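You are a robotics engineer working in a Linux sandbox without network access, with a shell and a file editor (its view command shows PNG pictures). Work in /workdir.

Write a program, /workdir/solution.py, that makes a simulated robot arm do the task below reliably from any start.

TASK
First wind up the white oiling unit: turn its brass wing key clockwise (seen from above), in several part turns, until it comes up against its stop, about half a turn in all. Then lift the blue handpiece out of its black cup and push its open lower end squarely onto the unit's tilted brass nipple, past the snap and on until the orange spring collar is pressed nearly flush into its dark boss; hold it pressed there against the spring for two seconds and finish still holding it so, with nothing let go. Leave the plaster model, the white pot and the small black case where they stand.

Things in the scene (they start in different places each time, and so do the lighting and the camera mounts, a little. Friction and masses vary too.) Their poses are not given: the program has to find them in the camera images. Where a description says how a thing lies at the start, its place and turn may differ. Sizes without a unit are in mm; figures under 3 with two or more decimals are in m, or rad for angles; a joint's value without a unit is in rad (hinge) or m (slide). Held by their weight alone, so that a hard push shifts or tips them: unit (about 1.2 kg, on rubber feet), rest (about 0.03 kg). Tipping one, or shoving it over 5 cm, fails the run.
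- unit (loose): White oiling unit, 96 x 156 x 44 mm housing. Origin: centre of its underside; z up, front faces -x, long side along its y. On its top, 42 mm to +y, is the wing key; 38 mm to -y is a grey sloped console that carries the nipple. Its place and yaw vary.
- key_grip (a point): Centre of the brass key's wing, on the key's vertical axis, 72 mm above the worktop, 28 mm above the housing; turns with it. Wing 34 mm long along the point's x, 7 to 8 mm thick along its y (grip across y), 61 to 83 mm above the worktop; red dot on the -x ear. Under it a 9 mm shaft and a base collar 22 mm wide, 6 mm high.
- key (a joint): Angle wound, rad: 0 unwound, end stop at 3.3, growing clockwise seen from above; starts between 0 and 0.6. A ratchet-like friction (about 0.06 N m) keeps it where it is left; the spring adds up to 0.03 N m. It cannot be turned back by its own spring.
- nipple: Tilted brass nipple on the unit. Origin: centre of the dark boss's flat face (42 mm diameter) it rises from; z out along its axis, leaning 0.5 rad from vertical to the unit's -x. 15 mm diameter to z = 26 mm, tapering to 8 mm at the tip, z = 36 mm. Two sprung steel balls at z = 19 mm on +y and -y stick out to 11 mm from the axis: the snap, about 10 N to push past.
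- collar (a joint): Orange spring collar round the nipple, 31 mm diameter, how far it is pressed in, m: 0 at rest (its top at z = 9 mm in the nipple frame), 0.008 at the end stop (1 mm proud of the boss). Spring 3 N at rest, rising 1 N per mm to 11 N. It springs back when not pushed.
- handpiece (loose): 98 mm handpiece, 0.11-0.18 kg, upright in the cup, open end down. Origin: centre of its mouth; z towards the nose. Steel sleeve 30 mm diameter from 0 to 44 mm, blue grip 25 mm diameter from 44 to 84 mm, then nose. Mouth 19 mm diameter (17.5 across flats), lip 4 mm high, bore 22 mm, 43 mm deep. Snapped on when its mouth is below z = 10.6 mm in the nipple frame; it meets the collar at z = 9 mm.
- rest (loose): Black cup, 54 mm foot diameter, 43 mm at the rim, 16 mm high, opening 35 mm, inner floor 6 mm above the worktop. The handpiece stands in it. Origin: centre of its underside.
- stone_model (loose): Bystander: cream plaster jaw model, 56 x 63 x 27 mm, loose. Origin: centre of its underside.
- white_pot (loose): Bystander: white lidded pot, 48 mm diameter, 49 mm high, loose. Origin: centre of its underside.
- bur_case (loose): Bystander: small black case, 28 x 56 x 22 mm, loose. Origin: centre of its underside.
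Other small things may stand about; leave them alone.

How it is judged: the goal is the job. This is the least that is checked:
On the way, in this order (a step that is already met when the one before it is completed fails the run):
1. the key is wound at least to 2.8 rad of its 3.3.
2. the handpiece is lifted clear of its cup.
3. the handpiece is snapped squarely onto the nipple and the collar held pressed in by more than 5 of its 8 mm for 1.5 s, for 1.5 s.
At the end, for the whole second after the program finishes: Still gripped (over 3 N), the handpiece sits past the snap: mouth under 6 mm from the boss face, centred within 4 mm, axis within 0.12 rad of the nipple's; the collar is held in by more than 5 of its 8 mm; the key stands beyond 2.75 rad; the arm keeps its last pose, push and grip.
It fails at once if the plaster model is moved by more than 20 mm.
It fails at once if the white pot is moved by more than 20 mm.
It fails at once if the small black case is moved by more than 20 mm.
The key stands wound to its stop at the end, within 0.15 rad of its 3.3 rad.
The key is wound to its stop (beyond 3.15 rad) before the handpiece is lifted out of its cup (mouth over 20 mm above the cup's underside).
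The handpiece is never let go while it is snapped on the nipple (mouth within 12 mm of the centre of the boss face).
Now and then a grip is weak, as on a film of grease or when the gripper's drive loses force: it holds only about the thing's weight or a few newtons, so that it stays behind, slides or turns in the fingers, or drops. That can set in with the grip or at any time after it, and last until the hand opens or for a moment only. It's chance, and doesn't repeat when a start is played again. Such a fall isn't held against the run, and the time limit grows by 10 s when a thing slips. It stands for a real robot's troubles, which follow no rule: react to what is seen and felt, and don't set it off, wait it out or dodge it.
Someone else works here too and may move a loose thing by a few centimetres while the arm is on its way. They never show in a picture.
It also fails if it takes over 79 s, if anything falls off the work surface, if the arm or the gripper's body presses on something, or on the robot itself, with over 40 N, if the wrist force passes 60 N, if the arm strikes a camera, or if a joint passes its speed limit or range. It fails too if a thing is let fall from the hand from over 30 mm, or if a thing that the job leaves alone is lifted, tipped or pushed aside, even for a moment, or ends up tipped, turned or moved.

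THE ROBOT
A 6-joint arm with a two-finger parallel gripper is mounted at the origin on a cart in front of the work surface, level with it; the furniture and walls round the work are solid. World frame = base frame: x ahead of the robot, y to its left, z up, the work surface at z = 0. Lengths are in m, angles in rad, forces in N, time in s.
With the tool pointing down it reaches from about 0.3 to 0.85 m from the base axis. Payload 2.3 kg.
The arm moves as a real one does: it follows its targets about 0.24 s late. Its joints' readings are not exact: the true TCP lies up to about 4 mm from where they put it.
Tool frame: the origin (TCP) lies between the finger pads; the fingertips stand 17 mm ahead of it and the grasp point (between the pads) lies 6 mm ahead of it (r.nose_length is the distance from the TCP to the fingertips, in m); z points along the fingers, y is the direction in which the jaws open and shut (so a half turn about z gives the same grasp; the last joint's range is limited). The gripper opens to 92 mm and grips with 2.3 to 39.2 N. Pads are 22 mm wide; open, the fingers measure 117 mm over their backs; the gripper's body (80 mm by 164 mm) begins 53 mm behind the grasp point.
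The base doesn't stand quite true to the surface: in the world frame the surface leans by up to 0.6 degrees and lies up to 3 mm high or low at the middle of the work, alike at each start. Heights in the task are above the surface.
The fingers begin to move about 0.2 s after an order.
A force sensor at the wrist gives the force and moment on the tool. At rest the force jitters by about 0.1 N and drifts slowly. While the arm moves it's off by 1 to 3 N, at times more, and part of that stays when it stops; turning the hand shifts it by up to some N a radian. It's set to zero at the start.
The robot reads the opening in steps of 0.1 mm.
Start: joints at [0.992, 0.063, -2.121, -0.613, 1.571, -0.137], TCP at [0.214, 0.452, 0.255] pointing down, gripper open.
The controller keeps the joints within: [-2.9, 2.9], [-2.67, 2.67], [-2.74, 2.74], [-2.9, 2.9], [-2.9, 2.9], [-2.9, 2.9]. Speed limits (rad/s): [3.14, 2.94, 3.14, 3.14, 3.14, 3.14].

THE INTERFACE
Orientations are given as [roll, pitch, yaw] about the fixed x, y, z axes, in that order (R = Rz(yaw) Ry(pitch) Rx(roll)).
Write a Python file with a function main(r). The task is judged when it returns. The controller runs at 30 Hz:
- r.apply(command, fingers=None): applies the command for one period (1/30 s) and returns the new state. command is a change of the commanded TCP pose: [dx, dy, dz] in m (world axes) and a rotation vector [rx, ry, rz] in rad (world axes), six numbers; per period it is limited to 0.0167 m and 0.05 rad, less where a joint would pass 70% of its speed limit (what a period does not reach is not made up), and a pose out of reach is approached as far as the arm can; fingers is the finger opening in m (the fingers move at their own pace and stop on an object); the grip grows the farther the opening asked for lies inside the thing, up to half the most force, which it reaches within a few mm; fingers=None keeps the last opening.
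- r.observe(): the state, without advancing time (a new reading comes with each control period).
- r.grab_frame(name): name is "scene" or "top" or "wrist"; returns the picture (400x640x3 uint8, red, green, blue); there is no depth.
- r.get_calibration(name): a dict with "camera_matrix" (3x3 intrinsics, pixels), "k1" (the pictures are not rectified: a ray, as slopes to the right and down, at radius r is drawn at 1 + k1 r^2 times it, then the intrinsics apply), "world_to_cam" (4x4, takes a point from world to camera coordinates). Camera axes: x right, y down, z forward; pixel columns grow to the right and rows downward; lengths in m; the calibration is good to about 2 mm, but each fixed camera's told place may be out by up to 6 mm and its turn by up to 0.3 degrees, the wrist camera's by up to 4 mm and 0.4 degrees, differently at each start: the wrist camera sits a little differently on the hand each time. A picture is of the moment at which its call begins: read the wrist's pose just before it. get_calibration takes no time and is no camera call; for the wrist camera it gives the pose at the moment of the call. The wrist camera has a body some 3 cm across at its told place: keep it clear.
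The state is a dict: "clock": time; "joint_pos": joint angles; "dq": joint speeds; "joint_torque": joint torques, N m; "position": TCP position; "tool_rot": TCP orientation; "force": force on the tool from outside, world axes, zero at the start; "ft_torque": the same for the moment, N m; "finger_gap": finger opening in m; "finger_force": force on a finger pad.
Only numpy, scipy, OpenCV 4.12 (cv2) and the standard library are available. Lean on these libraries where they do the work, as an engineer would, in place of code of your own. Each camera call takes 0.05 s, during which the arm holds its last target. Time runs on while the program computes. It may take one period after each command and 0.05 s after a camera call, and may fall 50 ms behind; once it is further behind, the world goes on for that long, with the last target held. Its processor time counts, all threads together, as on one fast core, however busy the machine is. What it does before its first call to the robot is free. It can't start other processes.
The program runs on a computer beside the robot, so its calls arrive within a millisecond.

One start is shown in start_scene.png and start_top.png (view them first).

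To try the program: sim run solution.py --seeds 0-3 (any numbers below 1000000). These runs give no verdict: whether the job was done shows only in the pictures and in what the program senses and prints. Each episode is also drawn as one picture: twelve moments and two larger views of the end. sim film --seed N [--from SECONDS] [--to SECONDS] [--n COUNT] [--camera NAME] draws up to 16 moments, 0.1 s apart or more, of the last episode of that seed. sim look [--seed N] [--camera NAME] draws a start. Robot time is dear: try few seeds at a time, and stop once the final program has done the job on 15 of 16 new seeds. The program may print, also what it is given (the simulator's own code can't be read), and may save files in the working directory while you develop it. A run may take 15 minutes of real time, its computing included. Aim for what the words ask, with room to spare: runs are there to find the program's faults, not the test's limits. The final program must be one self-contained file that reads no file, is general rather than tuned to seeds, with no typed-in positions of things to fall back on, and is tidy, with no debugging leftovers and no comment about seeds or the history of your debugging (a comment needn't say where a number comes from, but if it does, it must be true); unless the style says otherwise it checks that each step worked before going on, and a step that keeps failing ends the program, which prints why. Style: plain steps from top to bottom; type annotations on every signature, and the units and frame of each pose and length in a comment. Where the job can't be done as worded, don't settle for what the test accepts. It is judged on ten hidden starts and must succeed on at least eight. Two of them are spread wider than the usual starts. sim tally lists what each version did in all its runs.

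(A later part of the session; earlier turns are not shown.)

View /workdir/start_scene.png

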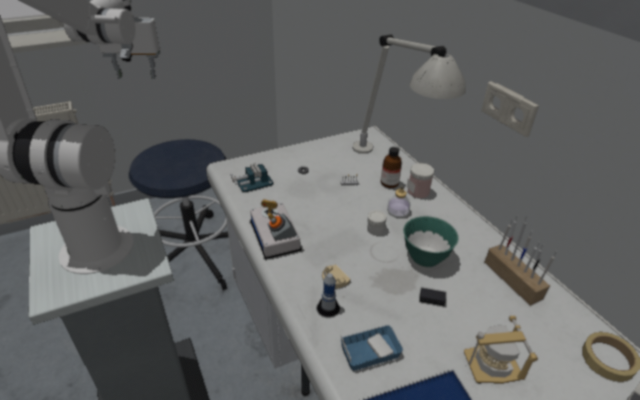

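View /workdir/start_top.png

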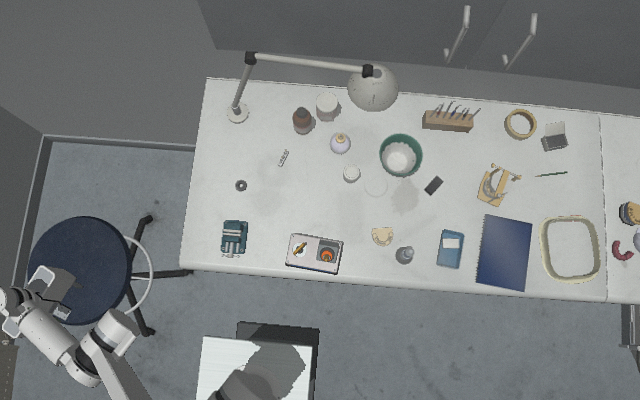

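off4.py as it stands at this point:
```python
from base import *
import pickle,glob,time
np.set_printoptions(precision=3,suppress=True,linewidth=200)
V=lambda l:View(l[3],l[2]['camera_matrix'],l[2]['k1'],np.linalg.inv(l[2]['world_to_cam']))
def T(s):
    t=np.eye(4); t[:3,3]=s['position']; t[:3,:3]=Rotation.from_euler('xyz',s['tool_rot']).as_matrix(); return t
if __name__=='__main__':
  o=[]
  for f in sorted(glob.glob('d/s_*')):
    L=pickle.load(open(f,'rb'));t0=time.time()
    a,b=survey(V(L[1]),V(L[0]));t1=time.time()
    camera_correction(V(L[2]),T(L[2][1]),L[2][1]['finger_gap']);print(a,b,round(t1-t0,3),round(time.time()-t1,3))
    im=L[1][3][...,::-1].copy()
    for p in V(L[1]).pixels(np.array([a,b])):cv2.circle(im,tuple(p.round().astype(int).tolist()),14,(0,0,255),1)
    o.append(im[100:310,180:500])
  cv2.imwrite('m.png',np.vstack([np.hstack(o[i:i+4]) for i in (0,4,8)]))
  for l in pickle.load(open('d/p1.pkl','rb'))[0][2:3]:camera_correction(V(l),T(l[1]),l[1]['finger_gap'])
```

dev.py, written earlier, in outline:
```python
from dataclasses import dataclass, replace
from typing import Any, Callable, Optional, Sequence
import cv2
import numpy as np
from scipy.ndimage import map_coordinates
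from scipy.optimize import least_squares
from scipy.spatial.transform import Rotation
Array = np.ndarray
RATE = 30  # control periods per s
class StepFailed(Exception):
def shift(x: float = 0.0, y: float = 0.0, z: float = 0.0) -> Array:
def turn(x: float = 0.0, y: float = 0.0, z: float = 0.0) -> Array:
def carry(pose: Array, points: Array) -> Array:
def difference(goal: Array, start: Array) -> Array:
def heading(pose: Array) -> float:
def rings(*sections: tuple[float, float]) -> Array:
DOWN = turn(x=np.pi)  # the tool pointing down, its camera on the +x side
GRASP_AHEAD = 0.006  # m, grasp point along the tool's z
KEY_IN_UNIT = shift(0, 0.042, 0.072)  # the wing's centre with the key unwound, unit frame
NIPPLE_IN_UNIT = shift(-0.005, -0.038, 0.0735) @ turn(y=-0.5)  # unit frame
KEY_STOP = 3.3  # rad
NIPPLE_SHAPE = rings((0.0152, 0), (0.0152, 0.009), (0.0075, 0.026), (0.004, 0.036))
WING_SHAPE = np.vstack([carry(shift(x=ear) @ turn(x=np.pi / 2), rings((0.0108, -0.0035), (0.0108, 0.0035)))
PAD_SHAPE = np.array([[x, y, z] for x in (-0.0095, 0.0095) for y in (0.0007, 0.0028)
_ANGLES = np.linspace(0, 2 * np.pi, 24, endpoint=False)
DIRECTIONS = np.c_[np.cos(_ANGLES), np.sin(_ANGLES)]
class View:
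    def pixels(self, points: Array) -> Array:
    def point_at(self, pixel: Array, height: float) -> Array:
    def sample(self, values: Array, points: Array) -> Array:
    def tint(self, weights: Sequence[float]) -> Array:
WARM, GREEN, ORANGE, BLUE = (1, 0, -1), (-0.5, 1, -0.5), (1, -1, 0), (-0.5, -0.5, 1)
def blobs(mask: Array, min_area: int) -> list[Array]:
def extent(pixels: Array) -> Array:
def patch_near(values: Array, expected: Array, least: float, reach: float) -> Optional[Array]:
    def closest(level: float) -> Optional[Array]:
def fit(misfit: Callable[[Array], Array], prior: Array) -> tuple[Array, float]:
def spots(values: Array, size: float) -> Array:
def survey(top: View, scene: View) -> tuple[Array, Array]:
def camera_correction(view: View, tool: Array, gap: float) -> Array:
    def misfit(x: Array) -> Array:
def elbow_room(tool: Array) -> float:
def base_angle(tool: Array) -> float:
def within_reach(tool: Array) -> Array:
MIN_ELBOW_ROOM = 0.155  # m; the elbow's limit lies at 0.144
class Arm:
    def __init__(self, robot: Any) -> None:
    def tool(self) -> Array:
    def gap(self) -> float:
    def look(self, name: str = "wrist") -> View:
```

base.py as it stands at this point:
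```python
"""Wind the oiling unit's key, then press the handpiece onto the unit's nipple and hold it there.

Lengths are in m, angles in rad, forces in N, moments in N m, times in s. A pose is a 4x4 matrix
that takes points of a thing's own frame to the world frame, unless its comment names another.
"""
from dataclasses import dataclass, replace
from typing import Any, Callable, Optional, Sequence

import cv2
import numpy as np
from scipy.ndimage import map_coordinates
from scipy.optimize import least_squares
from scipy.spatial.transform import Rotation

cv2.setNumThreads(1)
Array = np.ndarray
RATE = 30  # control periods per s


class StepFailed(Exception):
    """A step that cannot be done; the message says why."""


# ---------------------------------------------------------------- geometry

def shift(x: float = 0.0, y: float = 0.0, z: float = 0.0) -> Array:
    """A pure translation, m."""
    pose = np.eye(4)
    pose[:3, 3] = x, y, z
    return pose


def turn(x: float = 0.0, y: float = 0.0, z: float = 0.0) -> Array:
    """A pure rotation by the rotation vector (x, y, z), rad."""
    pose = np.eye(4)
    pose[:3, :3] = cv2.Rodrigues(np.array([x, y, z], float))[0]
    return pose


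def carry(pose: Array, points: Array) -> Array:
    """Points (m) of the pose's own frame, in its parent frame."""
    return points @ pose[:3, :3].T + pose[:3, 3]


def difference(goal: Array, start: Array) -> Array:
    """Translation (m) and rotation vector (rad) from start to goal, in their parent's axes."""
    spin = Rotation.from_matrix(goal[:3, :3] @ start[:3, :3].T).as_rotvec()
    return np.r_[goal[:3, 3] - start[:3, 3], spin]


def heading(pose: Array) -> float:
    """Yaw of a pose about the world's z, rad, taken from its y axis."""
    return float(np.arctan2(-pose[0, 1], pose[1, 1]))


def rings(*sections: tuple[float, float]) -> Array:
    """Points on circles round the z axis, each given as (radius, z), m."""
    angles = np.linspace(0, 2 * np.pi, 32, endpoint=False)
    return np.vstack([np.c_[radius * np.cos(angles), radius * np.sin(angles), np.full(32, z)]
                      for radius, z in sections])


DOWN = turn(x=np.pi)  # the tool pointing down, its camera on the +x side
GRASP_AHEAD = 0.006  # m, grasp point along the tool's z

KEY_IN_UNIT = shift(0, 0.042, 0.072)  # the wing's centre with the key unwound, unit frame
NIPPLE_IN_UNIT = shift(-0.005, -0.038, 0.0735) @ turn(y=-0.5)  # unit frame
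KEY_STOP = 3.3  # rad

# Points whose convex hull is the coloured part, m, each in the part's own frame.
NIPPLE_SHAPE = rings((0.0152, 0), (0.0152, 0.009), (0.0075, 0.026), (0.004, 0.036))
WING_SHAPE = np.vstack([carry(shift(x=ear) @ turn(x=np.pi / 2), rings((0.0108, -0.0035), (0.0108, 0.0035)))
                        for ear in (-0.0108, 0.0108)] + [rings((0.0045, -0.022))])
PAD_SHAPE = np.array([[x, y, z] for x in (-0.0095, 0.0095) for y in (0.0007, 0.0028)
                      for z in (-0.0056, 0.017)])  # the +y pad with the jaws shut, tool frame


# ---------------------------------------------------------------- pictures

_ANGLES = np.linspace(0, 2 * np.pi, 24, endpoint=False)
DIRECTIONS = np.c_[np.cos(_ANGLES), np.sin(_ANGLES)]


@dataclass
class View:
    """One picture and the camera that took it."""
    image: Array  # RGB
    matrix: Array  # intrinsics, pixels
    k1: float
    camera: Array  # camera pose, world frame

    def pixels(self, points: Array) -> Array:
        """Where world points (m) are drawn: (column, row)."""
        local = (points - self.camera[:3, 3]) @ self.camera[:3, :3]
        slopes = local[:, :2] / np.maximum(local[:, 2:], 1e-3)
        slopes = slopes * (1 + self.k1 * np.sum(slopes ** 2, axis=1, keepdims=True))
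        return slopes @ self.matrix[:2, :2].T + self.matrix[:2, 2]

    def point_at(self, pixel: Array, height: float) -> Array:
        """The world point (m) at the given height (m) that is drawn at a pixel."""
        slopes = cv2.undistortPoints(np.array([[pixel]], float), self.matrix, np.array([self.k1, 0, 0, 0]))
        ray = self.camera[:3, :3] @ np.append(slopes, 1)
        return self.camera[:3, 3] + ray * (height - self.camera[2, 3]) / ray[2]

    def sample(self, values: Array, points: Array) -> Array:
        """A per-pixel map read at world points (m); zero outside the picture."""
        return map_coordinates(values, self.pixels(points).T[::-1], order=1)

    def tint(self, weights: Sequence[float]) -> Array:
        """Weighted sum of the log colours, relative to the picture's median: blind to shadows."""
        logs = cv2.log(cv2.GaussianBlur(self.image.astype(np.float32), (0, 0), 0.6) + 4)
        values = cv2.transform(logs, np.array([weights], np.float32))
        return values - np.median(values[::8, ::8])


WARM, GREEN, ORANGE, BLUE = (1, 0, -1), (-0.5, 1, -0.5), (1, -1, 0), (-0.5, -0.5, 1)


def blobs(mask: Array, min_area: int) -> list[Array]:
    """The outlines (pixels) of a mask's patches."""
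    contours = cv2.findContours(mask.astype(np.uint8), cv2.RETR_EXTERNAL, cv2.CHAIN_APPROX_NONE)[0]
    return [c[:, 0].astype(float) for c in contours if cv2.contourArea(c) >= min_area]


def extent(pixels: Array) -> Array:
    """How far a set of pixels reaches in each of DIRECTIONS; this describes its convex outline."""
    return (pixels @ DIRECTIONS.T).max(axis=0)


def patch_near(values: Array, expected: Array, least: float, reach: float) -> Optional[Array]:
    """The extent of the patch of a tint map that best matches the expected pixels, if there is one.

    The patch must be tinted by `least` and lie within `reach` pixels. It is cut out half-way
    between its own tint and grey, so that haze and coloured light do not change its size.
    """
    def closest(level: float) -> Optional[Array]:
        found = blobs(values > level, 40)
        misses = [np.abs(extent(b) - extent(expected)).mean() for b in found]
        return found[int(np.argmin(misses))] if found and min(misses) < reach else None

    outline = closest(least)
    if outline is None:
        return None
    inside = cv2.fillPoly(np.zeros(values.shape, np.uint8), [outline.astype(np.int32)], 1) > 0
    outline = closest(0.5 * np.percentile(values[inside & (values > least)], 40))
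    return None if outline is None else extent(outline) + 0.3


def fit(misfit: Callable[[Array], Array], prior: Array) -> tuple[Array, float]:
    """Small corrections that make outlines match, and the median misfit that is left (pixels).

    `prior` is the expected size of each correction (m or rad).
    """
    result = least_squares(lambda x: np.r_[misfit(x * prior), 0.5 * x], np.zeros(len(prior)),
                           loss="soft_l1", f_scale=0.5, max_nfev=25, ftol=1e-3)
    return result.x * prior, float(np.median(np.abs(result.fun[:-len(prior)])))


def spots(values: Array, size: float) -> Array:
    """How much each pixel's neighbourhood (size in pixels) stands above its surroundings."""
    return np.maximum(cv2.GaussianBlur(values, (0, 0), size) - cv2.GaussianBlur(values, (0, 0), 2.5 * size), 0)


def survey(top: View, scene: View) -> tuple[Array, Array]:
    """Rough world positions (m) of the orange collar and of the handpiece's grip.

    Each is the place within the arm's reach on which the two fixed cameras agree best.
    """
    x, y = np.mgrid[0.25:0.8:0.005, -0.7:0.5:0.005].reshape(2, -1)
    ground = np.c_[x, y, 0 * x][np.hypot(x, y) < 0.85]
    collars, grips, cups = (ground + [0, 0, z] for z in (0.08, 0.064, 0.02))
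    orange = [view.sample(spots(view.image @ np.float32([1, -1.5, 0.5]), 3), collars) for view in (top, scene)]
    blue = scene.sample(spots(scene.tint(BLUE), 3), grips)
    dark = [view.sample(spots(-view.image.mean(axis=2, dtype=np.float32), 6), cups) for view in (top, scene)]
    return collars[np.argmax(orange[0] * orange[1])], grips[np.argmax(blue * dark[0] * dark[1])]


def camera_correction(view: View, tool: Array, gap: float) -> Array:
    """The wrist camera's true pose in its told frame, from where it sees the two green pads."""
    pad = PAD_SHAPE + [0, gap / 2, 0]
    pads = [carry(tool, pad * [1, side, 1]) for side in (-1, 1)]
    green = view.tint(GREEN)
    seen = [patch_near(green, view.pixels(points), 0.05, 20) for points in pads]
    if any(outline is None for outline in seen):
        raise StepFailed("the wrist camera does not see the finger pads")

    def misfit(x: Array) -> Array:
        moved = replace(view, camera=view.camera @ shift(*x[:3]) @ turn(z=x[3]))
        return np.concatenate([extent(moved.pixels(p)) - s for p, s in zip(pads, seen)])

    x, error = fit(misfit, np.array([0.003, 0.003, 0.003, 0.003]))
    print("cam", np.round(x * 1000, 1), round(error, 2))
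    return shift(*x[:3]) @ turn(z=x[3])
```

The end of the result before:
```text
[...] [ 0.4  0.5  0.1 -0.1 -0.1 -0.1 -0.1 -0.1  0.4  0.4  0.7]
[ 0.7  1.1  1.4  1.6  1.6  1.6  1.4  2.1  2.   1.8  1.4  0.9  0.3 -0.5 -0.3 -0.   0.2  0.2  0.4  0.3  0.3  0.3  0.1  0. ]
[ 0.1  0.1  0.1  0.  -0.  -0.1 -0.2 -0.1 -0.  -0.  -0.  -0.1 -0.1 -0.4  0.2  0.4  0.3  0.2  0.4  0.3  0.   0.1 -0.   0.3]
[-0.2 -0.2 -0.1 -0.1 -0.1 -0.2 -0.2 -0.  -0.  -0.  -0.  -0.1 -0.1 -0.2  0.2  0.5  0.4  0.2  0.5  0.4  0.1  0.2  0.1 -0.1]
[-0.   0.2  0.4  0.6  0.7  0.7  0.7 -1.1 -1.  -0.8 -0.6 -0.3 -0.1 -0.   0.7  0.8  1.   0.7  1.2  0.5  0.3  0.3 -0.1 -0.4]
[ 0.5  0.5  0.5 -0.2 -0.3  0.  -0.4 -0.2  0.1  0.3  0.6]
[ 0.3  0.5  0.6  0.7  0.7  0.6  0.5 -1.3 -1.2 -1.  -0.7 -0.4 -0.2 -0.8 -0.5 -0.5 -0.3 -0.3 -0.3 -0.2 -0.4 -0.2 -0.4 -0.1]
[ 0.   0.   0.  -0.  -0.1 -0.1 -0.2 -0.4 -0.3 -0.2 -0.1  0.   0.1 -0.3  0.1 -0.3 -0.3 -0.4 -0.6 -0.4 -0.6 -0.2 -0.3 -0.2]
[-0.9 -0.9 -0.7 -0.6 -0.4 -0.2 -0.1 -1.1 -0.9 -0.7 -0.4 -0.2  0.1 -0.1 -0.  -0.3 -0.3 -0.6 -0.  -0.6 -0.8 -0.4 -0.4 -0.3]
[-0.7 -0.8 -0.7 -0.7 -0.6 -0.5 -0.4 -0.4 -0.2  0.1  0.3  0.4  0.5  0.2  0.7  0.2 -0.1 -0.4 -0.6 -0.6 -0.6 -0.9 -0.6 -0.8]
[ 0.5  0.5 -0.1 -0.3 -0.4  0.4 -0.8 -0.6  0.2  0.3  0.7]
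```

```bash
cd /workdir; python3 -c "
from off4 import *
o=[]
for k,i in ((0,-1),(1,-1),(1,-3)):
  log,tr=pickle.load(open(f'd/r_00{k}.pkl','rb'));v=V(log[i]);t=v.tint((0,-1,1))
  o.append(np.vstack([cv2.resize(x[110:330,255:365],None,fx=4,fy=4,interpolation=cv2.INTER_NEAREST) for x in (v.image[...,::-1],np.dstack([np.clip(t*400,0,255).astype(np.uint8)]*3))]))
cv2.imwrite('m.png',np.hstack(o))"
```

View /workdir/m.png

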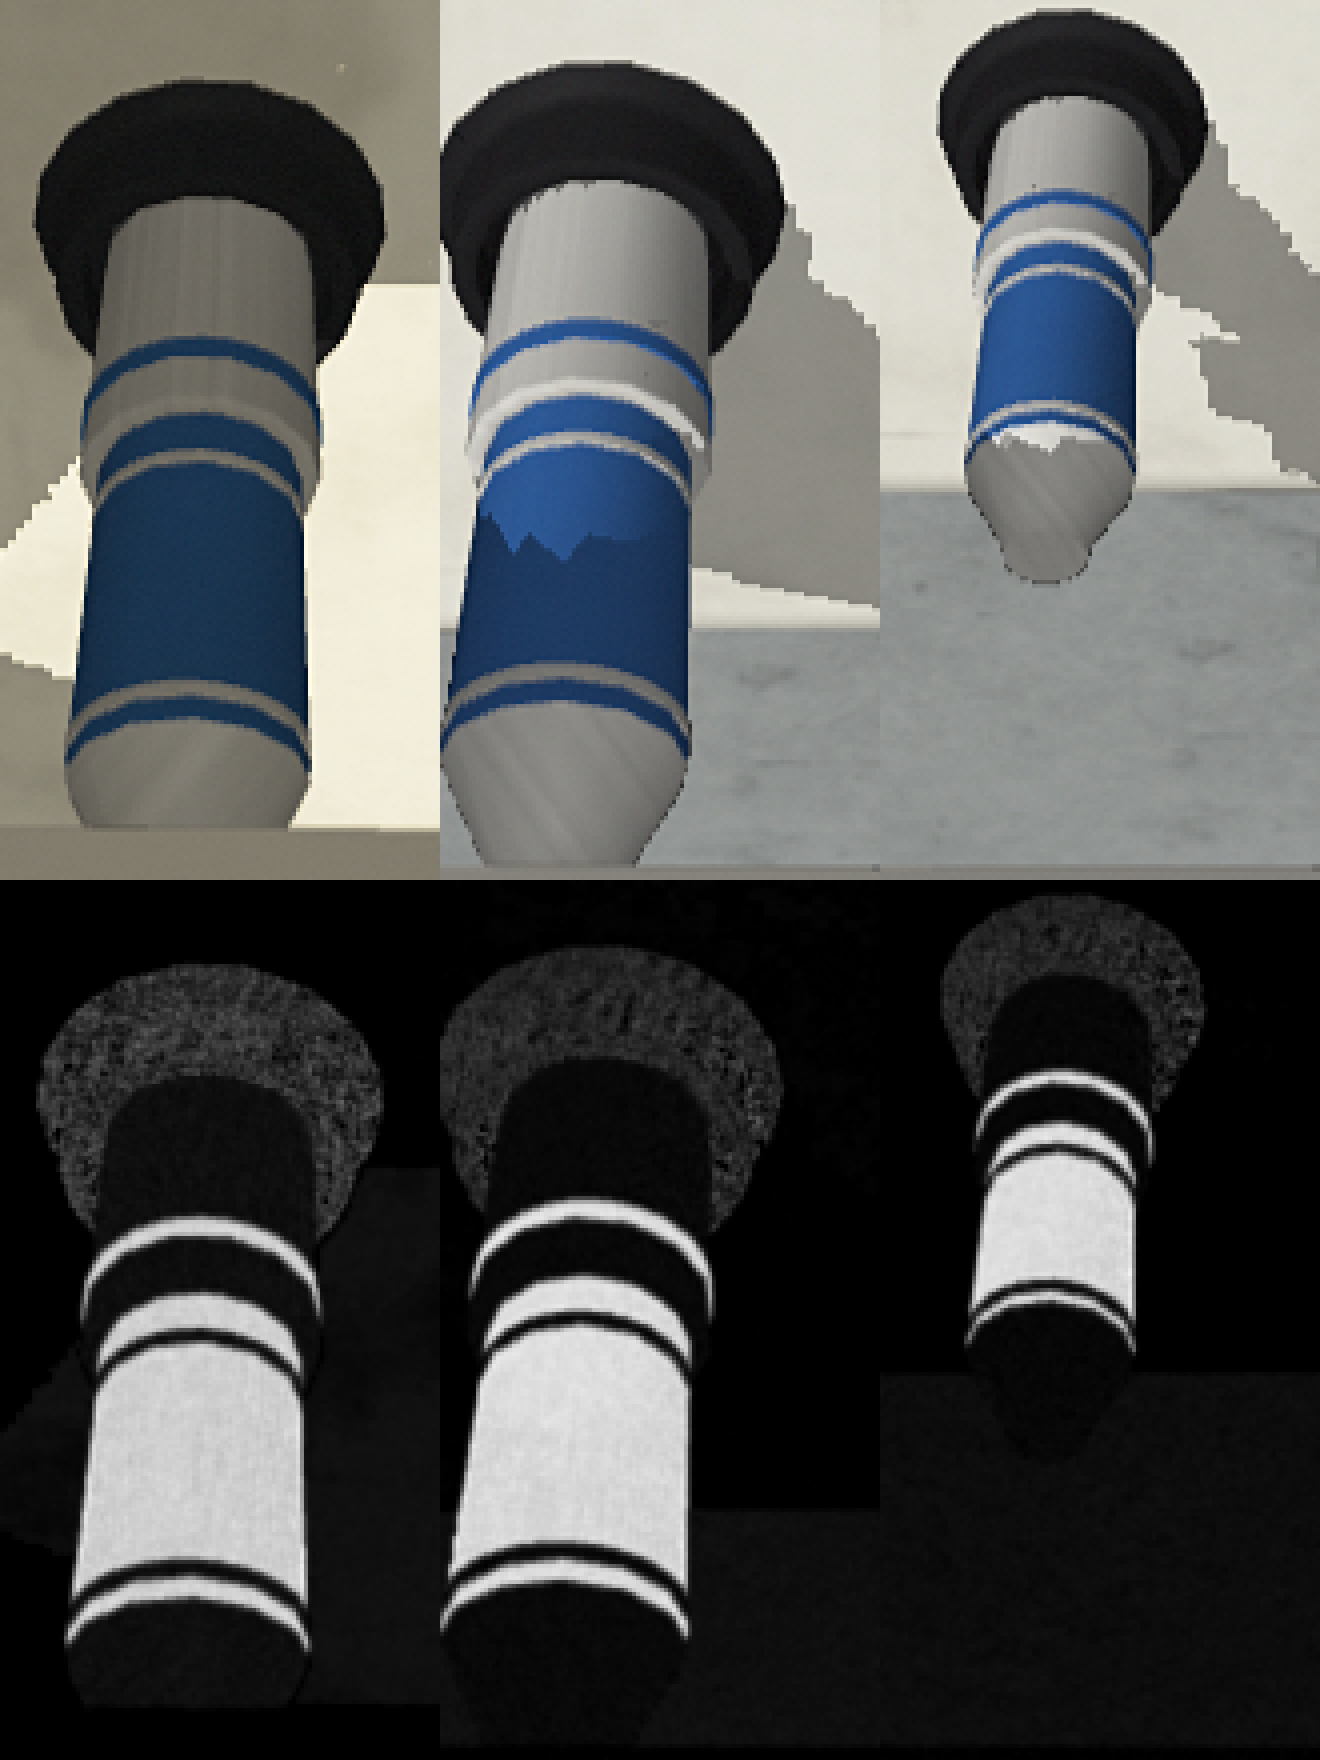

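```bash
cd /workdir; cat > off6.py <<'E'
from off4 import *
def arcs(pose,cam,secs,frac):
    c=np.linalg.inv(pose)@cam[:,3];a=np.arctan2(c[1],c[0])+frac*np.arccos(.0125/np.hypot(c[0],c[1]))
    return carry(pose,np.vstack([np.c_[r*np.cos(a),r*np.sin(a),np.full(len(a),z)] for r,z in secs]))
obs=[];g0=[]
for k,uz in ((0,-.0027),(1,-.0016)):
    log,tr=pickle.load(open(f'd/r_00{k}.pkl','rb'))
    fix=camera_correction(V(log[0]),T(log[0][1]),log[0][1]['finger_gap'])
    for j,l in enumerate(log[-4:]):
        v=V(l);v.camera=v.camera@fix;t=v.tint((0,-1,1));m=(t>.28).astype(np.uint8)
        sd=cv2.distanceTransform(m,cv2.DIST_L2,5)-cv2.distanceTransform(1-m,cv2.DIST_L2,5);sd-=.5*np.sign(sd)
        cup=max([x for x in blobs(v.image.max(2)<52,200) if x[:,1].min()<180 and x[:,1].min()>60 and abs(x[:,0].mean()-310)<50],key=len)
        obs.append((k,j,v,sd,extent(cup)+.3))
def res(x,s=0):
    o=[]
    for k,j,v,sd,cup in obs:
        P=shift(*x[3*k:3*k+3]);z=x[6:14]
        if j:
          o.append(v.sample(sd,arcs(P,v.camera,[(.0152 if i<2 else .0125,z[i]) for i in range(8)],np.linspace(-.65,.65,7))))
          o.append(v.sample(sd,arcs(P,v.camera,[(x[14],h) for h in np.linspace(.056,.074,6)],np.array([-1,1]))))
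        o.append((extent(v.pixels(rings((.027,-.006),(.027,x[15]))+[*x[16+2*k:18+2*k],x[3*k+2]]))-cup)[13:24])
    return o if s else np.r_[np.concatenate(o),(x[13]-.084)*3000,(x[15]+.003)*300]
x0=np.r_[.573,-.4197,.0005,.4573,-.4517,.0015,.0335,.036,.044,.049,.051,.079,.081,.084,.0125,-.003,.5725,-.419,.4567,-.4513]
best=None
for dz in (-.002,0,.002,.004):
  y=x0.copy();y[[0,2,3,5]]+=dz
  f=least_squares(res,y,loss='soft_l1',f_scale=.5,x_scale=.001);print(round(f.cost,1),f.x*1000)
  if best is None or f.cost<best.cost:best=f
np.set_printoptions(precision=1)
for e in res(best.x,1)[:10]:print(e)
E
python3 off6.py
```

```text
cam [ 1.9  0.7  5.4 -3.9] 0.22
cam [ 0.1 -3.4  0.5 -2.4] 0.25
27.2 [ 574.437 -419.677    3.195  458.55  -451.719    3.812   34.044   37.312   44.298   49.311   49.311   81.438   79.178   81.456   12.283   -3.956  572.802 -419.065  456.691 -451.364]
24.2 [ 574.755 -419.706    3.187  458.913 -451.772    3.853   34.424   34.424   44.636   49.641   49.641   79.417   79.417   83.734   12.246   -3.971  572.798 -419.065  456.713 -451.368]
26.5 [ 574.433 -419.693    3.282  458.617 -451.754    3.988   37.217   33.956   51.762   51.753   49.221   83.382   79.069   83.405   12.279   -4.053  572.847 -419.068  456.786 -451.381]
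24.0 [ 574.454 -419.673    3.351  458.653 -451.737    4.049   33.917   33.917   44.165   49.177   49.177   79.025   81.283   83.363   12.277   -4.097  572.883 -419.07   456.818 -451.387]
[ 0.6  0.1 -0.2 -1.1 -1.  -0.5 -0.7 -0.7  0.1 -0.   0.6]
[-0.6 -0.4 -0.1  0.  -0.4 -0.   0.2 -0.6 -0.4 -0.1  0.  -0.4 -0.   0.2 -0.5 -0.5  0.1  0.1  0.1 -0.4  0.3 -0.1  0.4 -0.2 -0.1  0.2 -0.2 -0.5 -0.1  0.4 -0.2 -0.1  0.2 -0.2 -0.5 -0.2  0.  -0.4 -0.3
  0.2  0.3  0.1  0.1 -0.1 -0.4  0.2 -0.3 -0.4 -0.4 -0.5  0.3  0.   0.1 -0.4  0.3  0. ]
[ 0.   0.1 -0.  -0.3 -0.1 -0.5 -0.1 -0.1 -0.2 -0.6 -0.2 -0. ]
[ 0.3  0.4  0.3  0.1 -0.1  0.  -0.2  0.   0.5  0.4  0.7]
[-0.2 -0.4 -0.2  0.3 -0.   0.1  0.4 -0.2 -0.4 -0.2  0.3 -0.   0.1  0.4  0.1 -0.1 -0.4  0.4 -0.   0.1 -0.2 -0.3  0.2 -0.1  0.  -0.5 -0.3 -0.4 -0.3  0.2 -0.1  0.  -0.5 -0.3 -0.4 -0.6 -0.4 -0.1  0.
  0.3  0.4  0.1 -0.2  0.4  0.1 -0.1  0.4 -0.5 -0.4 -0.4 -0.2  0.3 -0.6 -0.1 -0.2  0.3]
[-0.4 -0.4  0.3 -0.   0.2  0.   0.1 -0.2 -0.   0.2 -0.1 -0.5]
[ 0.5  0.3 -0.   0.  -0.1  0.2 -0.7 -0.6  0.2  0.4  0.7]
[ 0.  -0.   0.2 -0.1  0.2  0.1  0.6  0.  -0.   0.2 -0.1  0.2  0.1  0.6 -0.2  0.   0.3  0.9  0.5 -0.2  0.3  0.2 -0.1  0.4 -0.1  0.4  0.1 -0.5  0.2 -0.1  0.4 -0.1  0.4  0.1 -0.5 -0.3  0.2  0.1  0.4
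 -0.1  0.3  0.5  0.3 -0.1  0.   0.8  0.3 -0.5 -0.1 -0.6  0.3  0.1 -0.6 -0.1  0.7 -0. ]
[ 0.3 -0.1  0.1  0.2  0.   0.3 -0.1  0.2  0.6 -0.4  0.6 -0.3]
[ 0.8  0.7  0.2 -0.1 -0.1  0.6 -0.6 -0.4  0.4  0.4  0.8]
```

```bash
cd /workdir; cat > hp.py <<'E'


# ---------------------------------------------------------------- the handpiece

GRIP_HEIGHT = 0.061  # m above the mouth: the fingertips end just over the sleeve's shoulder
BLUE_MIDDLE = 0.06  # m above the mouth
JAWS_CLEAR = 0.06  # m, opening that passes round the handpiece


def blue_border(view: View, handpiece: Array) -> Array:
    """World points (m) on the border of the handpiece's blue zone, on the side the camera sees."""
    x, y, _ = carry(np.linalg.inv(handpiece), view.camera[:3, 3])
    facing, half = np.arctan2(y, x), np.arccos(min(1.0, 0.0125 / np.hypot(x, y)))
    ends = [(radius, facing + half * share, z) for radius, z in ((0.0152, 0.034), (0.0125, 0.0835))
            for share in np.linspace(-0.65, 0.65, 9)]
    sides = [(0.0123, facing + half * side, z) for side in (-1, 1) for z in np.linspace(0.055, 0.078, 7)]
    radius, angle, z = np.array(ends + sides).T
    return carry(handpiece, np.c_[radius * np.cos(angle), radius * np.sin(angle), z])


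def blue_zones(view: View) -> list[Array]:
    """Outlines (pixels) of the blue things in view, with the handpiece's steel stripes filled in."""
    kernel = cv2.getStructuringElement(cv2.MORPH_ELLIPSE, (19, 19))
    mask = np.zeros(view.image.shape[:2], np.uint8)
    cv2.fillPoly(mask, [b.astype(np.int32) for b in blobs(view.tint(DEEP_BLUE) > 0.28, 12)], 1)
    return blobs(cv2.morphologyEx(mask, cv2.MORPH_CLOSE, kernel), 200)


def fit_handpiece(view: View, outline: Array, guess: Array, prior: Sequence[float]) -> tuple[Array, float]:
    """The handpiece pose that fits an outline, and the misfit (pixels).

    `prior` is the doubt in the guess: along its x, y, z (m) and about its x, y (rad) at the grip.
    """
    inside = cv2.fillPoly(np.zeros(view.image.shape[:2], np.uint8), [outline.astype(np.int32)], 1)
    depth = cv2.distanceTransform(inside, cv2.DIST_L2, 5) - cv2.distanceTransform(1 - inside, cv2.DIST_L2, 5)
    depth -= 0.5 * np.sign(depth)

    def moved(x: Array) -> Array:
        return guess @ shift(x[0], x[1], x[2] + GRIP_HEIGHT) @ turn(x[3], x[4]) @ shift(z=-GRIP_HEIGHT)

    def misfit(x: Array) -> Array:
        return view.sample(depth, blue_border(view, moved(x)), outside=50)

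    x, _ = fit(misfit, np.array(prior))
    return moved(x), float(np.percentile(np.abs(misfit(x)), 80))


def find_standing(view: View, guess: Array) -> Optional[Array]:
    """The pose of the upright handpiece, within a few cm of the guess."""
    results = []
    for outline in blue_zones(view):
        seen = view.point_at(outline.mean(axis=0), guess[2, 3] + BLUE_MIDDLE)
        expected = view.point_at(view.pixels(blue_border(view, guess)).mean(axis=0), guess[2, 3] + BLUE_MIDDLE)
        if np.linalg.norm(seen - expected) < 0.1:
            start = shift(*(seen - expected)) @ guess
            results.append(fit_handpiece(view, outline, start, (0.01, 0.01, 0.001, 0.003, 0.003)))
    pose, error = min(results, key=lambda result: result[1], default=(None, np.inf))
    if pose is not None: print("standing", np.round(pose[:3, 3], 4), np.round(pose[:2, 2], 3), round(error, 2))
    return pose if error < 1.5 else None


def find_held(arm: Arm, view: View, held: Array) -> Optional[Array]:
    """The handpiece's pose in the tool frame, given the last known one; None if it is not in the jaws."""
    if not 0.01 < arm.gap < 0.035:
        return None
    results = []
    for outline in blue_zones(view):
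        for slide in (0.0, -0.012, -0.024, 0.012):
            start = arm.tool @ held @ shift(z=slide)
            if np.linalg.norm(view.pixels(blue_border(view, start)).mean(axis=0) - outline.mean(axis=0)) < 80:
                results.append(fit_handpiece(view, outline, start, (0.001, 0.001, 0.005, 0.01, 0.05)))
                if results[-1][1] < 0.8:
                    break
    pose, error = min(results, key=lambda result: result[1], default=(None, np.inf))
    if pose is not None: print("held", np.round(difference(np.linalg.inv(arm.tool) @ pose, held)*1000, 1), round(error, 2), round(arm.gap, 4), round(arm.state["finger_force"], 1))
    return np.linalg.inv(arm.tool) @ pose if error < 1.5 else None


def grip_pose(slant: float) -> Array:
    """The tool pose in the handpiece's frame, leaning by `slant` (rad) to its +x."""
    return shift(z=GRIP_HEIGHT) @ turn(y=slant) @ DOWN @ shift(z=-GRASP_AHEAD)


def choose_slant(nipple: Array) -> float:
    """The grip's slant (rad): the tool stands upright at the nipple, or leans if the elbow needs room."""
    for slant in (0.5, 0.6, 0.7, 0.8):
        if min(elbow_room(nipple @ shift(z=z) @ grip_pose(slant)) for z in (0, 0.035, 0.07)) > MIN_ELBOW_ROOM:
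            break
    return slant


def take_standing(arm: Arm, guess: Array, slant: float) -> Optional[Array]:
    """Close the jaws on the upright handpiece; returns its pose, or None if it is not there."""
    back = shift(z=-0.075)
    for _ in range(4):
        arm.move(guess @ grip_pose(slant) @ back, fingers=JAWS_CLEAR)
        handpiece = find_standing(arm.look(), guess)
        if handpiece is None:
            return None
        if np.linalg.norm(handpiece[:3, 3] - guess[:3, 3]) > 0.012:
            guess = handpiece
            continue
        arm.move(handpiece @ grip_pose(slant), 0.12)
        guess, handpiece = handpiece, find_standing(arm.look(), handpiece)
        if handpiece is not None and np.linalg.norm(handpiece[:3, 3] - guess[:3, 3]) < 0.008:
            arm.move(handpiece @ grip_pose(slant) @ np.linalg.inv(arm.tool) @ arm.target, 0.05, settle=0.1)
            arm.wait(0.65, 0.0)
            return handpiece
    return None


def slipped(arm: Arm, now: Array, before: Array) -> bool:
    """Whether the grip has gone slack or let the handpiece move (poses in the tool frame)."""
    change = difference(now @ shift(z=GRIP_HEIGHT), before @ shift(z=GRIP_HEIGHT))
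    return bool(arm.state["finger_force"] < 10 or np.linalg.norm(change[:3]) > 0.004
                or np.linalg.norm(change[3:]) > 0.12)


PRESS_FORCE = 15.0  # N, a little over the collar spring's 11 N at its end stop


def press(arm: Arm, nipple: Array, held: Array) -> bool:
    """Push the handpiece along the nipple and hold the collar in; False if it jams on the way."""
    rest = arm.wait(0.2)[:3]
    axes = nipple[:3, :3]
    force = np.zeros(3)  # N, nipple frame
    seated_since = None
    begin = arm.state["clock"]
    while arm.state["clock"] < begin + 12:
        force += 0.5 * (axes.T @ (arm.state["force"] - rest) - force)
        mouth = (np.linalg.inv(nipple) @ arm.tool @ held)[:3, 3]
        if mouth[2] > 0.027 and force[2] > 8:
            return False
        goal = PRESS_FORCE if mouth[2] < 0.008 else 22.0
        sideways = 0.001 * (force[:2] - np.clip(force[:2], -1, 1))
        velocity = np.append(sideways, np.clip(0.001 * (force[2] - goal), -0.015, 0.015))
        arm.step(shift(*(axes @ velocity / RATE)) @ arm.target)
        if round(arm.state["clock"] * 30) % 5 == 0: print("press", np.round(mouth * 1000, 1), np.round((np.linalg.inv(nipple) @ arm.target @ held)[:3, 3] * 1000, 1), np.round(force, 1), round(arm.gap, 4))
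        if mouth[2] > 0.005 or force[2] < 12:
            seated_since = None
        elif seated_since is None:
            seated_since = arm.state["clock"]
        elif arm.state["clock"] > seated_since + 2.3:
            return True
    return False


def main(r: Any) -> None:
    arm = Arm(r)
    arm.camera_fix = camera_correction(arm.look(), arm.tool, arm.gap)
    collar, grip = survey(arm.look("top"), arm.look("scene"))
    unit, angle = inspect_unit(arm, collar, 0.3)
    if not SKIP:
        unit, angle = wind(arm, unit, angle)
        unit, angle = inspect_unit(arm, (unit @ NIPPLE_IN_UNIT)[:3, 3], angle)
    slant = choose_slant(unit @ NIPPLE_IN_UNIT)
    guess = shift(grip[0], grip[1], unit[2, 3] + 0.006) @ turn(z=np.arctan2(grip[1], grip[0]) - np.pi / 2)
    hp = take_standing(arm, guess, slant)
    held = find_held(arm, arm.look(), np.linalg.inv(arm.tool) @ hp)
    arm.move(shift(z=0.035) @ arm.target, 0.1, settle=0.25)
    held = find_held(arm, arm.look(), held)
    arm.move(shift(z=0.07) @ arm.target, settle=0)
    arm.move(unit @ NIPPLE_IN_UNIT @ shift(z=0.07) @ np.linalg.inv(held))
    view = arm.look()
    held = find_held(arm, view, held)
    unit, angle = find_unit(view, (unit @ NIPPLE_IN_UNIT)[:3, 3], angle)
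    nipple = unit @ NIPPLE_IN_UNIT
    arm.move(nipple @ shift(z=0.042) @ np.linalg.inv(held), 0.08, settle=0.3)
    arm.look()
    print(press(arm, nipple, held))
    held = find_held(arm, arm.look(), held)
    print(np.round(difference(np.linalg.inv(nipple) @ arm.tool @ held, np.eye(4))*1000, 1))
SKIP = True
E
python3 - <<'E'
s=open('/workdir/base.py').read()
s=s.replace('''points: Array) -> Array:
        """A per-pixel map read at world points (m); zero outside the picture."""
        return map_coordinates(values, self.pixels(points).T[::-1], order=1)''','''points: Array, outside: float = 0.0) -> Array:
        """A per-pixel map read at world points (m); `outside` is its value beyond the picture."""
        return map_coordinates(values, self.pixels(points).T[::-1], output=float, order=1, cval=outside)''')
s=s.replace("WARM, GREEN, ORANGE, BLUE = (1, 0, -1), (-0.5, 1, -0.5), (1, -1, 0), (-0.5, -0.5, 1)","WARM, GREEN, ORANGE = (1, 0, -1), (-0.5, 1, -0.5), (1, -1, 0)\nBLUE, DEEP_BLUE = (-0.5, -0.5, 1), (0, -1, 1)")
open('/workdir/base.py','w').write(s)
E
cat base.py arm.py key.py hp.py wrap.py > dev.py; cat > off7.py <<'E'
from dev import *
from off4 import V,T
import pickle,time
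for k,g in ((0,(.575,-.42,.0033)),(1,(.45,-.46,.0044))):
    log,tr=pickle.load(open(f'd/r_00{k}.pkl','rb'))
    fix=camera_correction(V(log[0]),T(log[0][1]),log[0][1]['finger_gap'])
    for l in log[-3:]:
        v=V(l);v.camera=v.camera@fix;t=time.time();find_standing(v,shift(*g));print(time.time()-t)
E
python3 off7.py && sim run dev.py --seeds 11
```

```text
cam [ 1.9  0.7  5.4 -3.9] 0.22
standing [ 0.574 -0.419  0.002] [ 0.    -0.002] 0.35
0.04630422592163086
standing [ 0.574 -0.42   0.003] [-0.001 -0.002] 0.35
0.03701519966125488
standing [ 0.574 -0.42   0.003] [-0.    -0.002] 0.51
0.03674149513244629
cam [ 0.1 -3.4  0.5 -2.4] 0.25
standing [ 0.458 -0.452  0.004] [ 0.001 -0.001] 0.35
0.04054617881774902
standing [ 0.459 -0.452  0.004] [-0.    -0.001] 0.4
0.03475689888000488
standing [ 0.458 -0.452  0.004] [-0.    -0.002] 0.34
0.037938594818115234
seed 11: ran (29.1 s)
  peaks (forces smoothed over 0.04 s; joint_speed as a share of its limit): {'wrist_N': 31.48, 'joint_speed': 0.33}
  printed:
    0.1 cam [ 0.1 -3.4  0.5 -2.4] 0.25
    3.3 unit [ 0.4276 -0.1429 -0.0016] -0.308 0.11 0.14
    6.1 standing [ 0.4611 -0.4505  0.004 ] [0.003 0.   ] 0.54
    7.0 standing [ 0.461  -0.4503  0.0039] [0.005 0.001] 0.36
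    8.7 standing [ 0.4607 -0.4511  0.0041] [ 0.009 -0.   ] 0.4
    9.9 held [ 0.9 -0.1  0.2  1.2 17.2 -0.6] 0.41 0.0246 19.6
    11.0 held [ 0.  -0.   0.2  0.6  2.6 -0.3] 0.43 0.0246 19.6
    14.4 held [-0.3  0.1  0.1 -1.1 -3.6  0.6] 0.44 0.0246 19.6
    14.4 unit [ 0.4272 -0.1424 -0.0025] -0.305 0.109 0.17
    15.8 press [ 0.8  0.4 42.9] [ 0. -0. 41.] [ 0.  -0.1 -0.1] 0.0246
    16.2 press [ 0.5  0.5 39.9] [ 0.   0.  35.5] [-0.   0.  -0.1] 0.0246
    16.3 press [ 0.3  0.5 37.9] [ 0.   0.  33.5] [ 0.1 -0.2 -0.2] 0.0246
    16.7 press [-0.2  0.6 32.5] [ 0.  0. 28.] [-0.2 -0.  -0.1] 0.0246
    16.8 press [ 0.   0.6 30.5] [ 0.  0. 26.] [-0.2 -0.2 -0. ] 0.0246
    17.2 press [ 0.6  0.4 25.1] [ 0.   0.  20.5] [-0.  -0.2 -0.1] 0.0246
    17.3 press [ 1.   0.3 23.2] [ 0.   0.  18.5] [ 0.3 -1.   1.9] 0.0246
    17.4 press [ 1.2  0.2 22.8] [ 0.  0. 18.] [ 0.3 -0.8  3.6] 0.0246
    17.6 press [ 0.9  0.3 18.2] [ 0.   0.  13.5] [ 1.5 -0.4  1.2] 0.0246
    17.7 press [ 0.9  0.3 17.7] [ 0.1  0.  13. ] [ 1.5 -0.6  0.8] 0.0246
    17.8 press [ 0.7  0.4 15.6] [ 0.2  0.  11. ] [ 1.9 -0.8 -1.2] 0.0246
    18.2 press [ 0.6  0.5 10.1] [ 0.2 -0.1  5.5] [-0.3 -0.3  2.5] 0.0246
    18.3 press [1.  0.4 8.2] [ 0.2 -0.1  3.5] [-0.6  0.1  4.7] 0.0246
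    18.4 press [1.  0.4 7.8] [ 0.2 -0.1  3.2] [-0.7  0.1  5.2] 0.0246
    18.6 press [1.  0.3 3.8] [ 0.2 -0.1  0.9] [-1.   0.4  9.4] 0.0246
    18.7 press [1.  0.3 3.5] [ 0.2 -0.1  0.8] [-1.   0.4  9.7] 0.0246
    18.8 press [1.2 0.3 2.5] [ 0.2 -0.1  0.3] [-1.6  0.9 15.6] 0.0246
    19.2 press [ 2.4 -0.1  2.7] [-0.4  0.1  4.5] [-1.7  0.5 17.1] 0.0246
    19.3 press [2.7 0.  3.8] [-0.4  0.1  4. ] [-0.9 -0.1 10.2] 0.0246
    19.4 press [2.8 0.  4.1] [-0.4  0.1  3.9] [-0.8  0.   9.7] 0.0246
    19.6 press [2.7 0.1 4.5] [-0.4  0.1  2. ] [ 0.1 -0.6  8.9] 0.0246
    19.7 press [2.6 0.1 4.4] [-0.4  0.1  1.8] [ 0.6 -0.5  8.9] 0.0246
    19.8 press [2.4 0.1 3.7] [-0.4  0.1  1.1] [ 1.1 -0.2  9.5] 0.0246
    20.2 press [ 2.7 -0.1  2.3] [-0.4  0.2  1.8] [-0.9  1.8 29.9] 0.0246
    20.3 press [ 2.7 -0.1  2.3] [-0.4  0.3  3.8] [-1.5  1.7 29.8] 0.0246
    20.4 press [ 2.7 -0.1  2.4] [-0.5  0.3  4.1] [-1.6  1.5 26.2] 0.0246
    20.6 press [2.8 0.2 4.5] [-0.5  0.3  3.4] [-0.8 -0.3  8.9] 0.0246
    20.7 press [2.8 0.2 4.6] [-0.5  0.3  3.2] [-0.7 -0.3  8.8] 0.0246
    20.8 press [2.7 0.2 4.6] [-0.5  0.3  2.3] [-0.5 -0.3  8.8] 0.0246
    21.2 press [1.9 0.2 2.8] [-0.5  0.3  0.4] [ 1.2  0.1 10.6] 0.0246
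    21.3 press [2.3 0.1 2.4] [-0.5  0.3  0.7] [ 0.   1.1 23.1] 0.0246
    21.4 press [2.4 0.1 2.4] [-0.5  0.3  1.1] [-0.4  1.1 26. ] 0.0246
    21.6 press [2.1 0.2 2.8] [-0.5  0.4  4.3] [-0.8 -0.1 14.5] 0.0246
    21.7 press [2.1 0.3 3.1] [-0.5  0.4  4.2] [-0.7 -0.4 12.3] 0.0246
    21.8 press [2.6 0.3 4.2] [-0.5  0.4  3.6] [-1.1 -0.2  9.5] 0.0246
    22.2 press [2.4 0.4 4. ] [-0.6  0.4  1.4] [ 0.8 -0.1  9.4] 0.0246
    22.3 press [2.2 0.3 3.3] [-0.6  0.4  0.7] [ 1.  -0.   9.9] 0.0246
    22.4 press [2.1 0.3 3.1] [-0.5  0.4  0.6] [ 1.1  0.1 10.1] 0.0246
    22.6 press [2.7 0.1 2.3] [-0.5  0.5  2.2] [-1.1  1.8 30.7] 0.0246
    22.7 press [2.7 0.1 2.3] [-0.5  0.5  2.7] [-1.2  1.8 31.3] 0.0246
    22.8 press [2.5 0.2 2.5] [-0.6  0.6  4.3] [-1.5  1.2 21.9] 0.0246
    23.2 press [2.6 0.5 4.6] [-0.6  0.6  2.7] [-0.6 -0.5  8.8] 0.0246
    23.3 press [2.4 0.5 4.4] [-0.6  0.6  1.9] [ 0.1 -0.6  8.8] 0.0246
    23.4 press [2.3 0.5 4.3] [-0.6  0.6  1.7] [ 0.4 -0.6  8.9] 0.0246
    23.6 press [1.8 0.4 2.6] [-0.6  0.6  0.2] [ 1.   0.4 12.8] 0.0246
    23.7 press [1.9 0.4 2.5] [-0.6  0.6  0.3] [ 0.6  0.8 16.6] 0.0246
    23.8 press [2.4 0.3 2.3] [-0.6  0.6  1.6] [-1.   1.2 29. ] 0.0246
    24.2 press [2.2 0.6 3.8] [-0.7  0.6  4. ] [-0.7 -0.3 10.2] 0.0246
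    24.3 press [2.5 0.6 4.6] [-0.7  0.6  3.2] [-0.9 -0.2  8.8] 0.0246
    24.4 press [2.5 0.6 4.6] [-0.7  0.6  3. ] [-0.8 -0.2  8.8] 0.0246
    24.6 press [2.1 0.6 3.8] [-0.7  0.6  1.2] [ 0.8 -0.2  9.5] 0.0246
    24.7 press [2.  0.6 3.6] [-0.7  0.6  1. ] [ 0.9 -0.2  9.7] 0.0246
    24.8 press [1.7 0.6 2.8] [-0.7  0.6  0.4] [ 1.  -0.1 10.5] 0.0246
    25.2 press [2.4 0.4 2.4] [-0.8  0.8  3.8] [-1.7  1.5 28.2] 0.0246
    25.3 press [1.9 0.6 3. ] [-0.8  0.8  4.3] [-0.5 -0.3 12.7] 0.0246
    25.4 press [1.9 0.6 3.3] [-0.8  0.8  4.1] [-0.6 -0.6 11.3] 0.0246
    25.6 press [2.4 0.7 4.5] [-0.8  0.8  2.4] [-0.7 -0.3  8.9] 0.0246
    25.7 press [2.4 0.7 4.5] [-0.8  0.8  2.2] [-0.6 -0.4  9. ] 0.0246
    25.8 press [2.1 0.8 4. ] [-0.8  0.8  1.4] [ 0.8 -0.3  9.4] 0.0246
    26.2 press [2.1 0.6 2.4] [-0.8  0.8  0.9] [-0.2  1.3 24.7] 0.0246
    26.3 press [2.2 0.6 2.3] [-0.8  0.9  2.8] [-1.3  1.4 31.1] 0.0246
    26.4 press [2.2 0.6 2.3] [-0.8  0.9  3.3] [-1.4  1.3 31.2] 0.0246
    26.6 press [2.2 0.8 4.1] [-0.9  0.9  3.7] [-0.8 -0.5  9.6] 0.0246
    26.7 press [2.3 0.8 4.4] [-0.9  0.9  3.6] [-0.7 -0.3  9.3] 0.0246
    26.8 press [2.3 0.9 4.6] [-0.9  0.9  2.7] [-0.7 -0.2  8.7] 0.0246
    27.2 press [1.6 0.9 3.2] [-0.9  0.9  0.6] [ 1.  -0.1 10. ] 0.0246
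    27.3 press [1.6 0.8 2.5] [-0.9  0.9  0.3] [ 0.9  0.7 16.4] 0.0246
    27.4 press [1.8 0.7 2.5] [-0.9  0.9  0.5] [ 0.5  1.1 20.1] 0.0246
    27.6 press [2.1 0.7 2.5] [-1.   1.1  4.3] [-1.5  1.1 23.2] 0.0246
    27.7 press [1.8 0.8 2.6] [-1.   1.1  4.4] [-1.1  0.5 18.3] 0.0246
    27.8 False
    27.8 held [ 0.3  0.1  0.1 -2.5  8.   1.5] 0.41 0.0246 19.6
    27.8 [  2.    0.8   3.2  -4.9 -14.1   1.1]
    27.8 d/r_002.pkl
seed 11 drawn, picture: /workdir/pics/film_31_11.png
1 run
```

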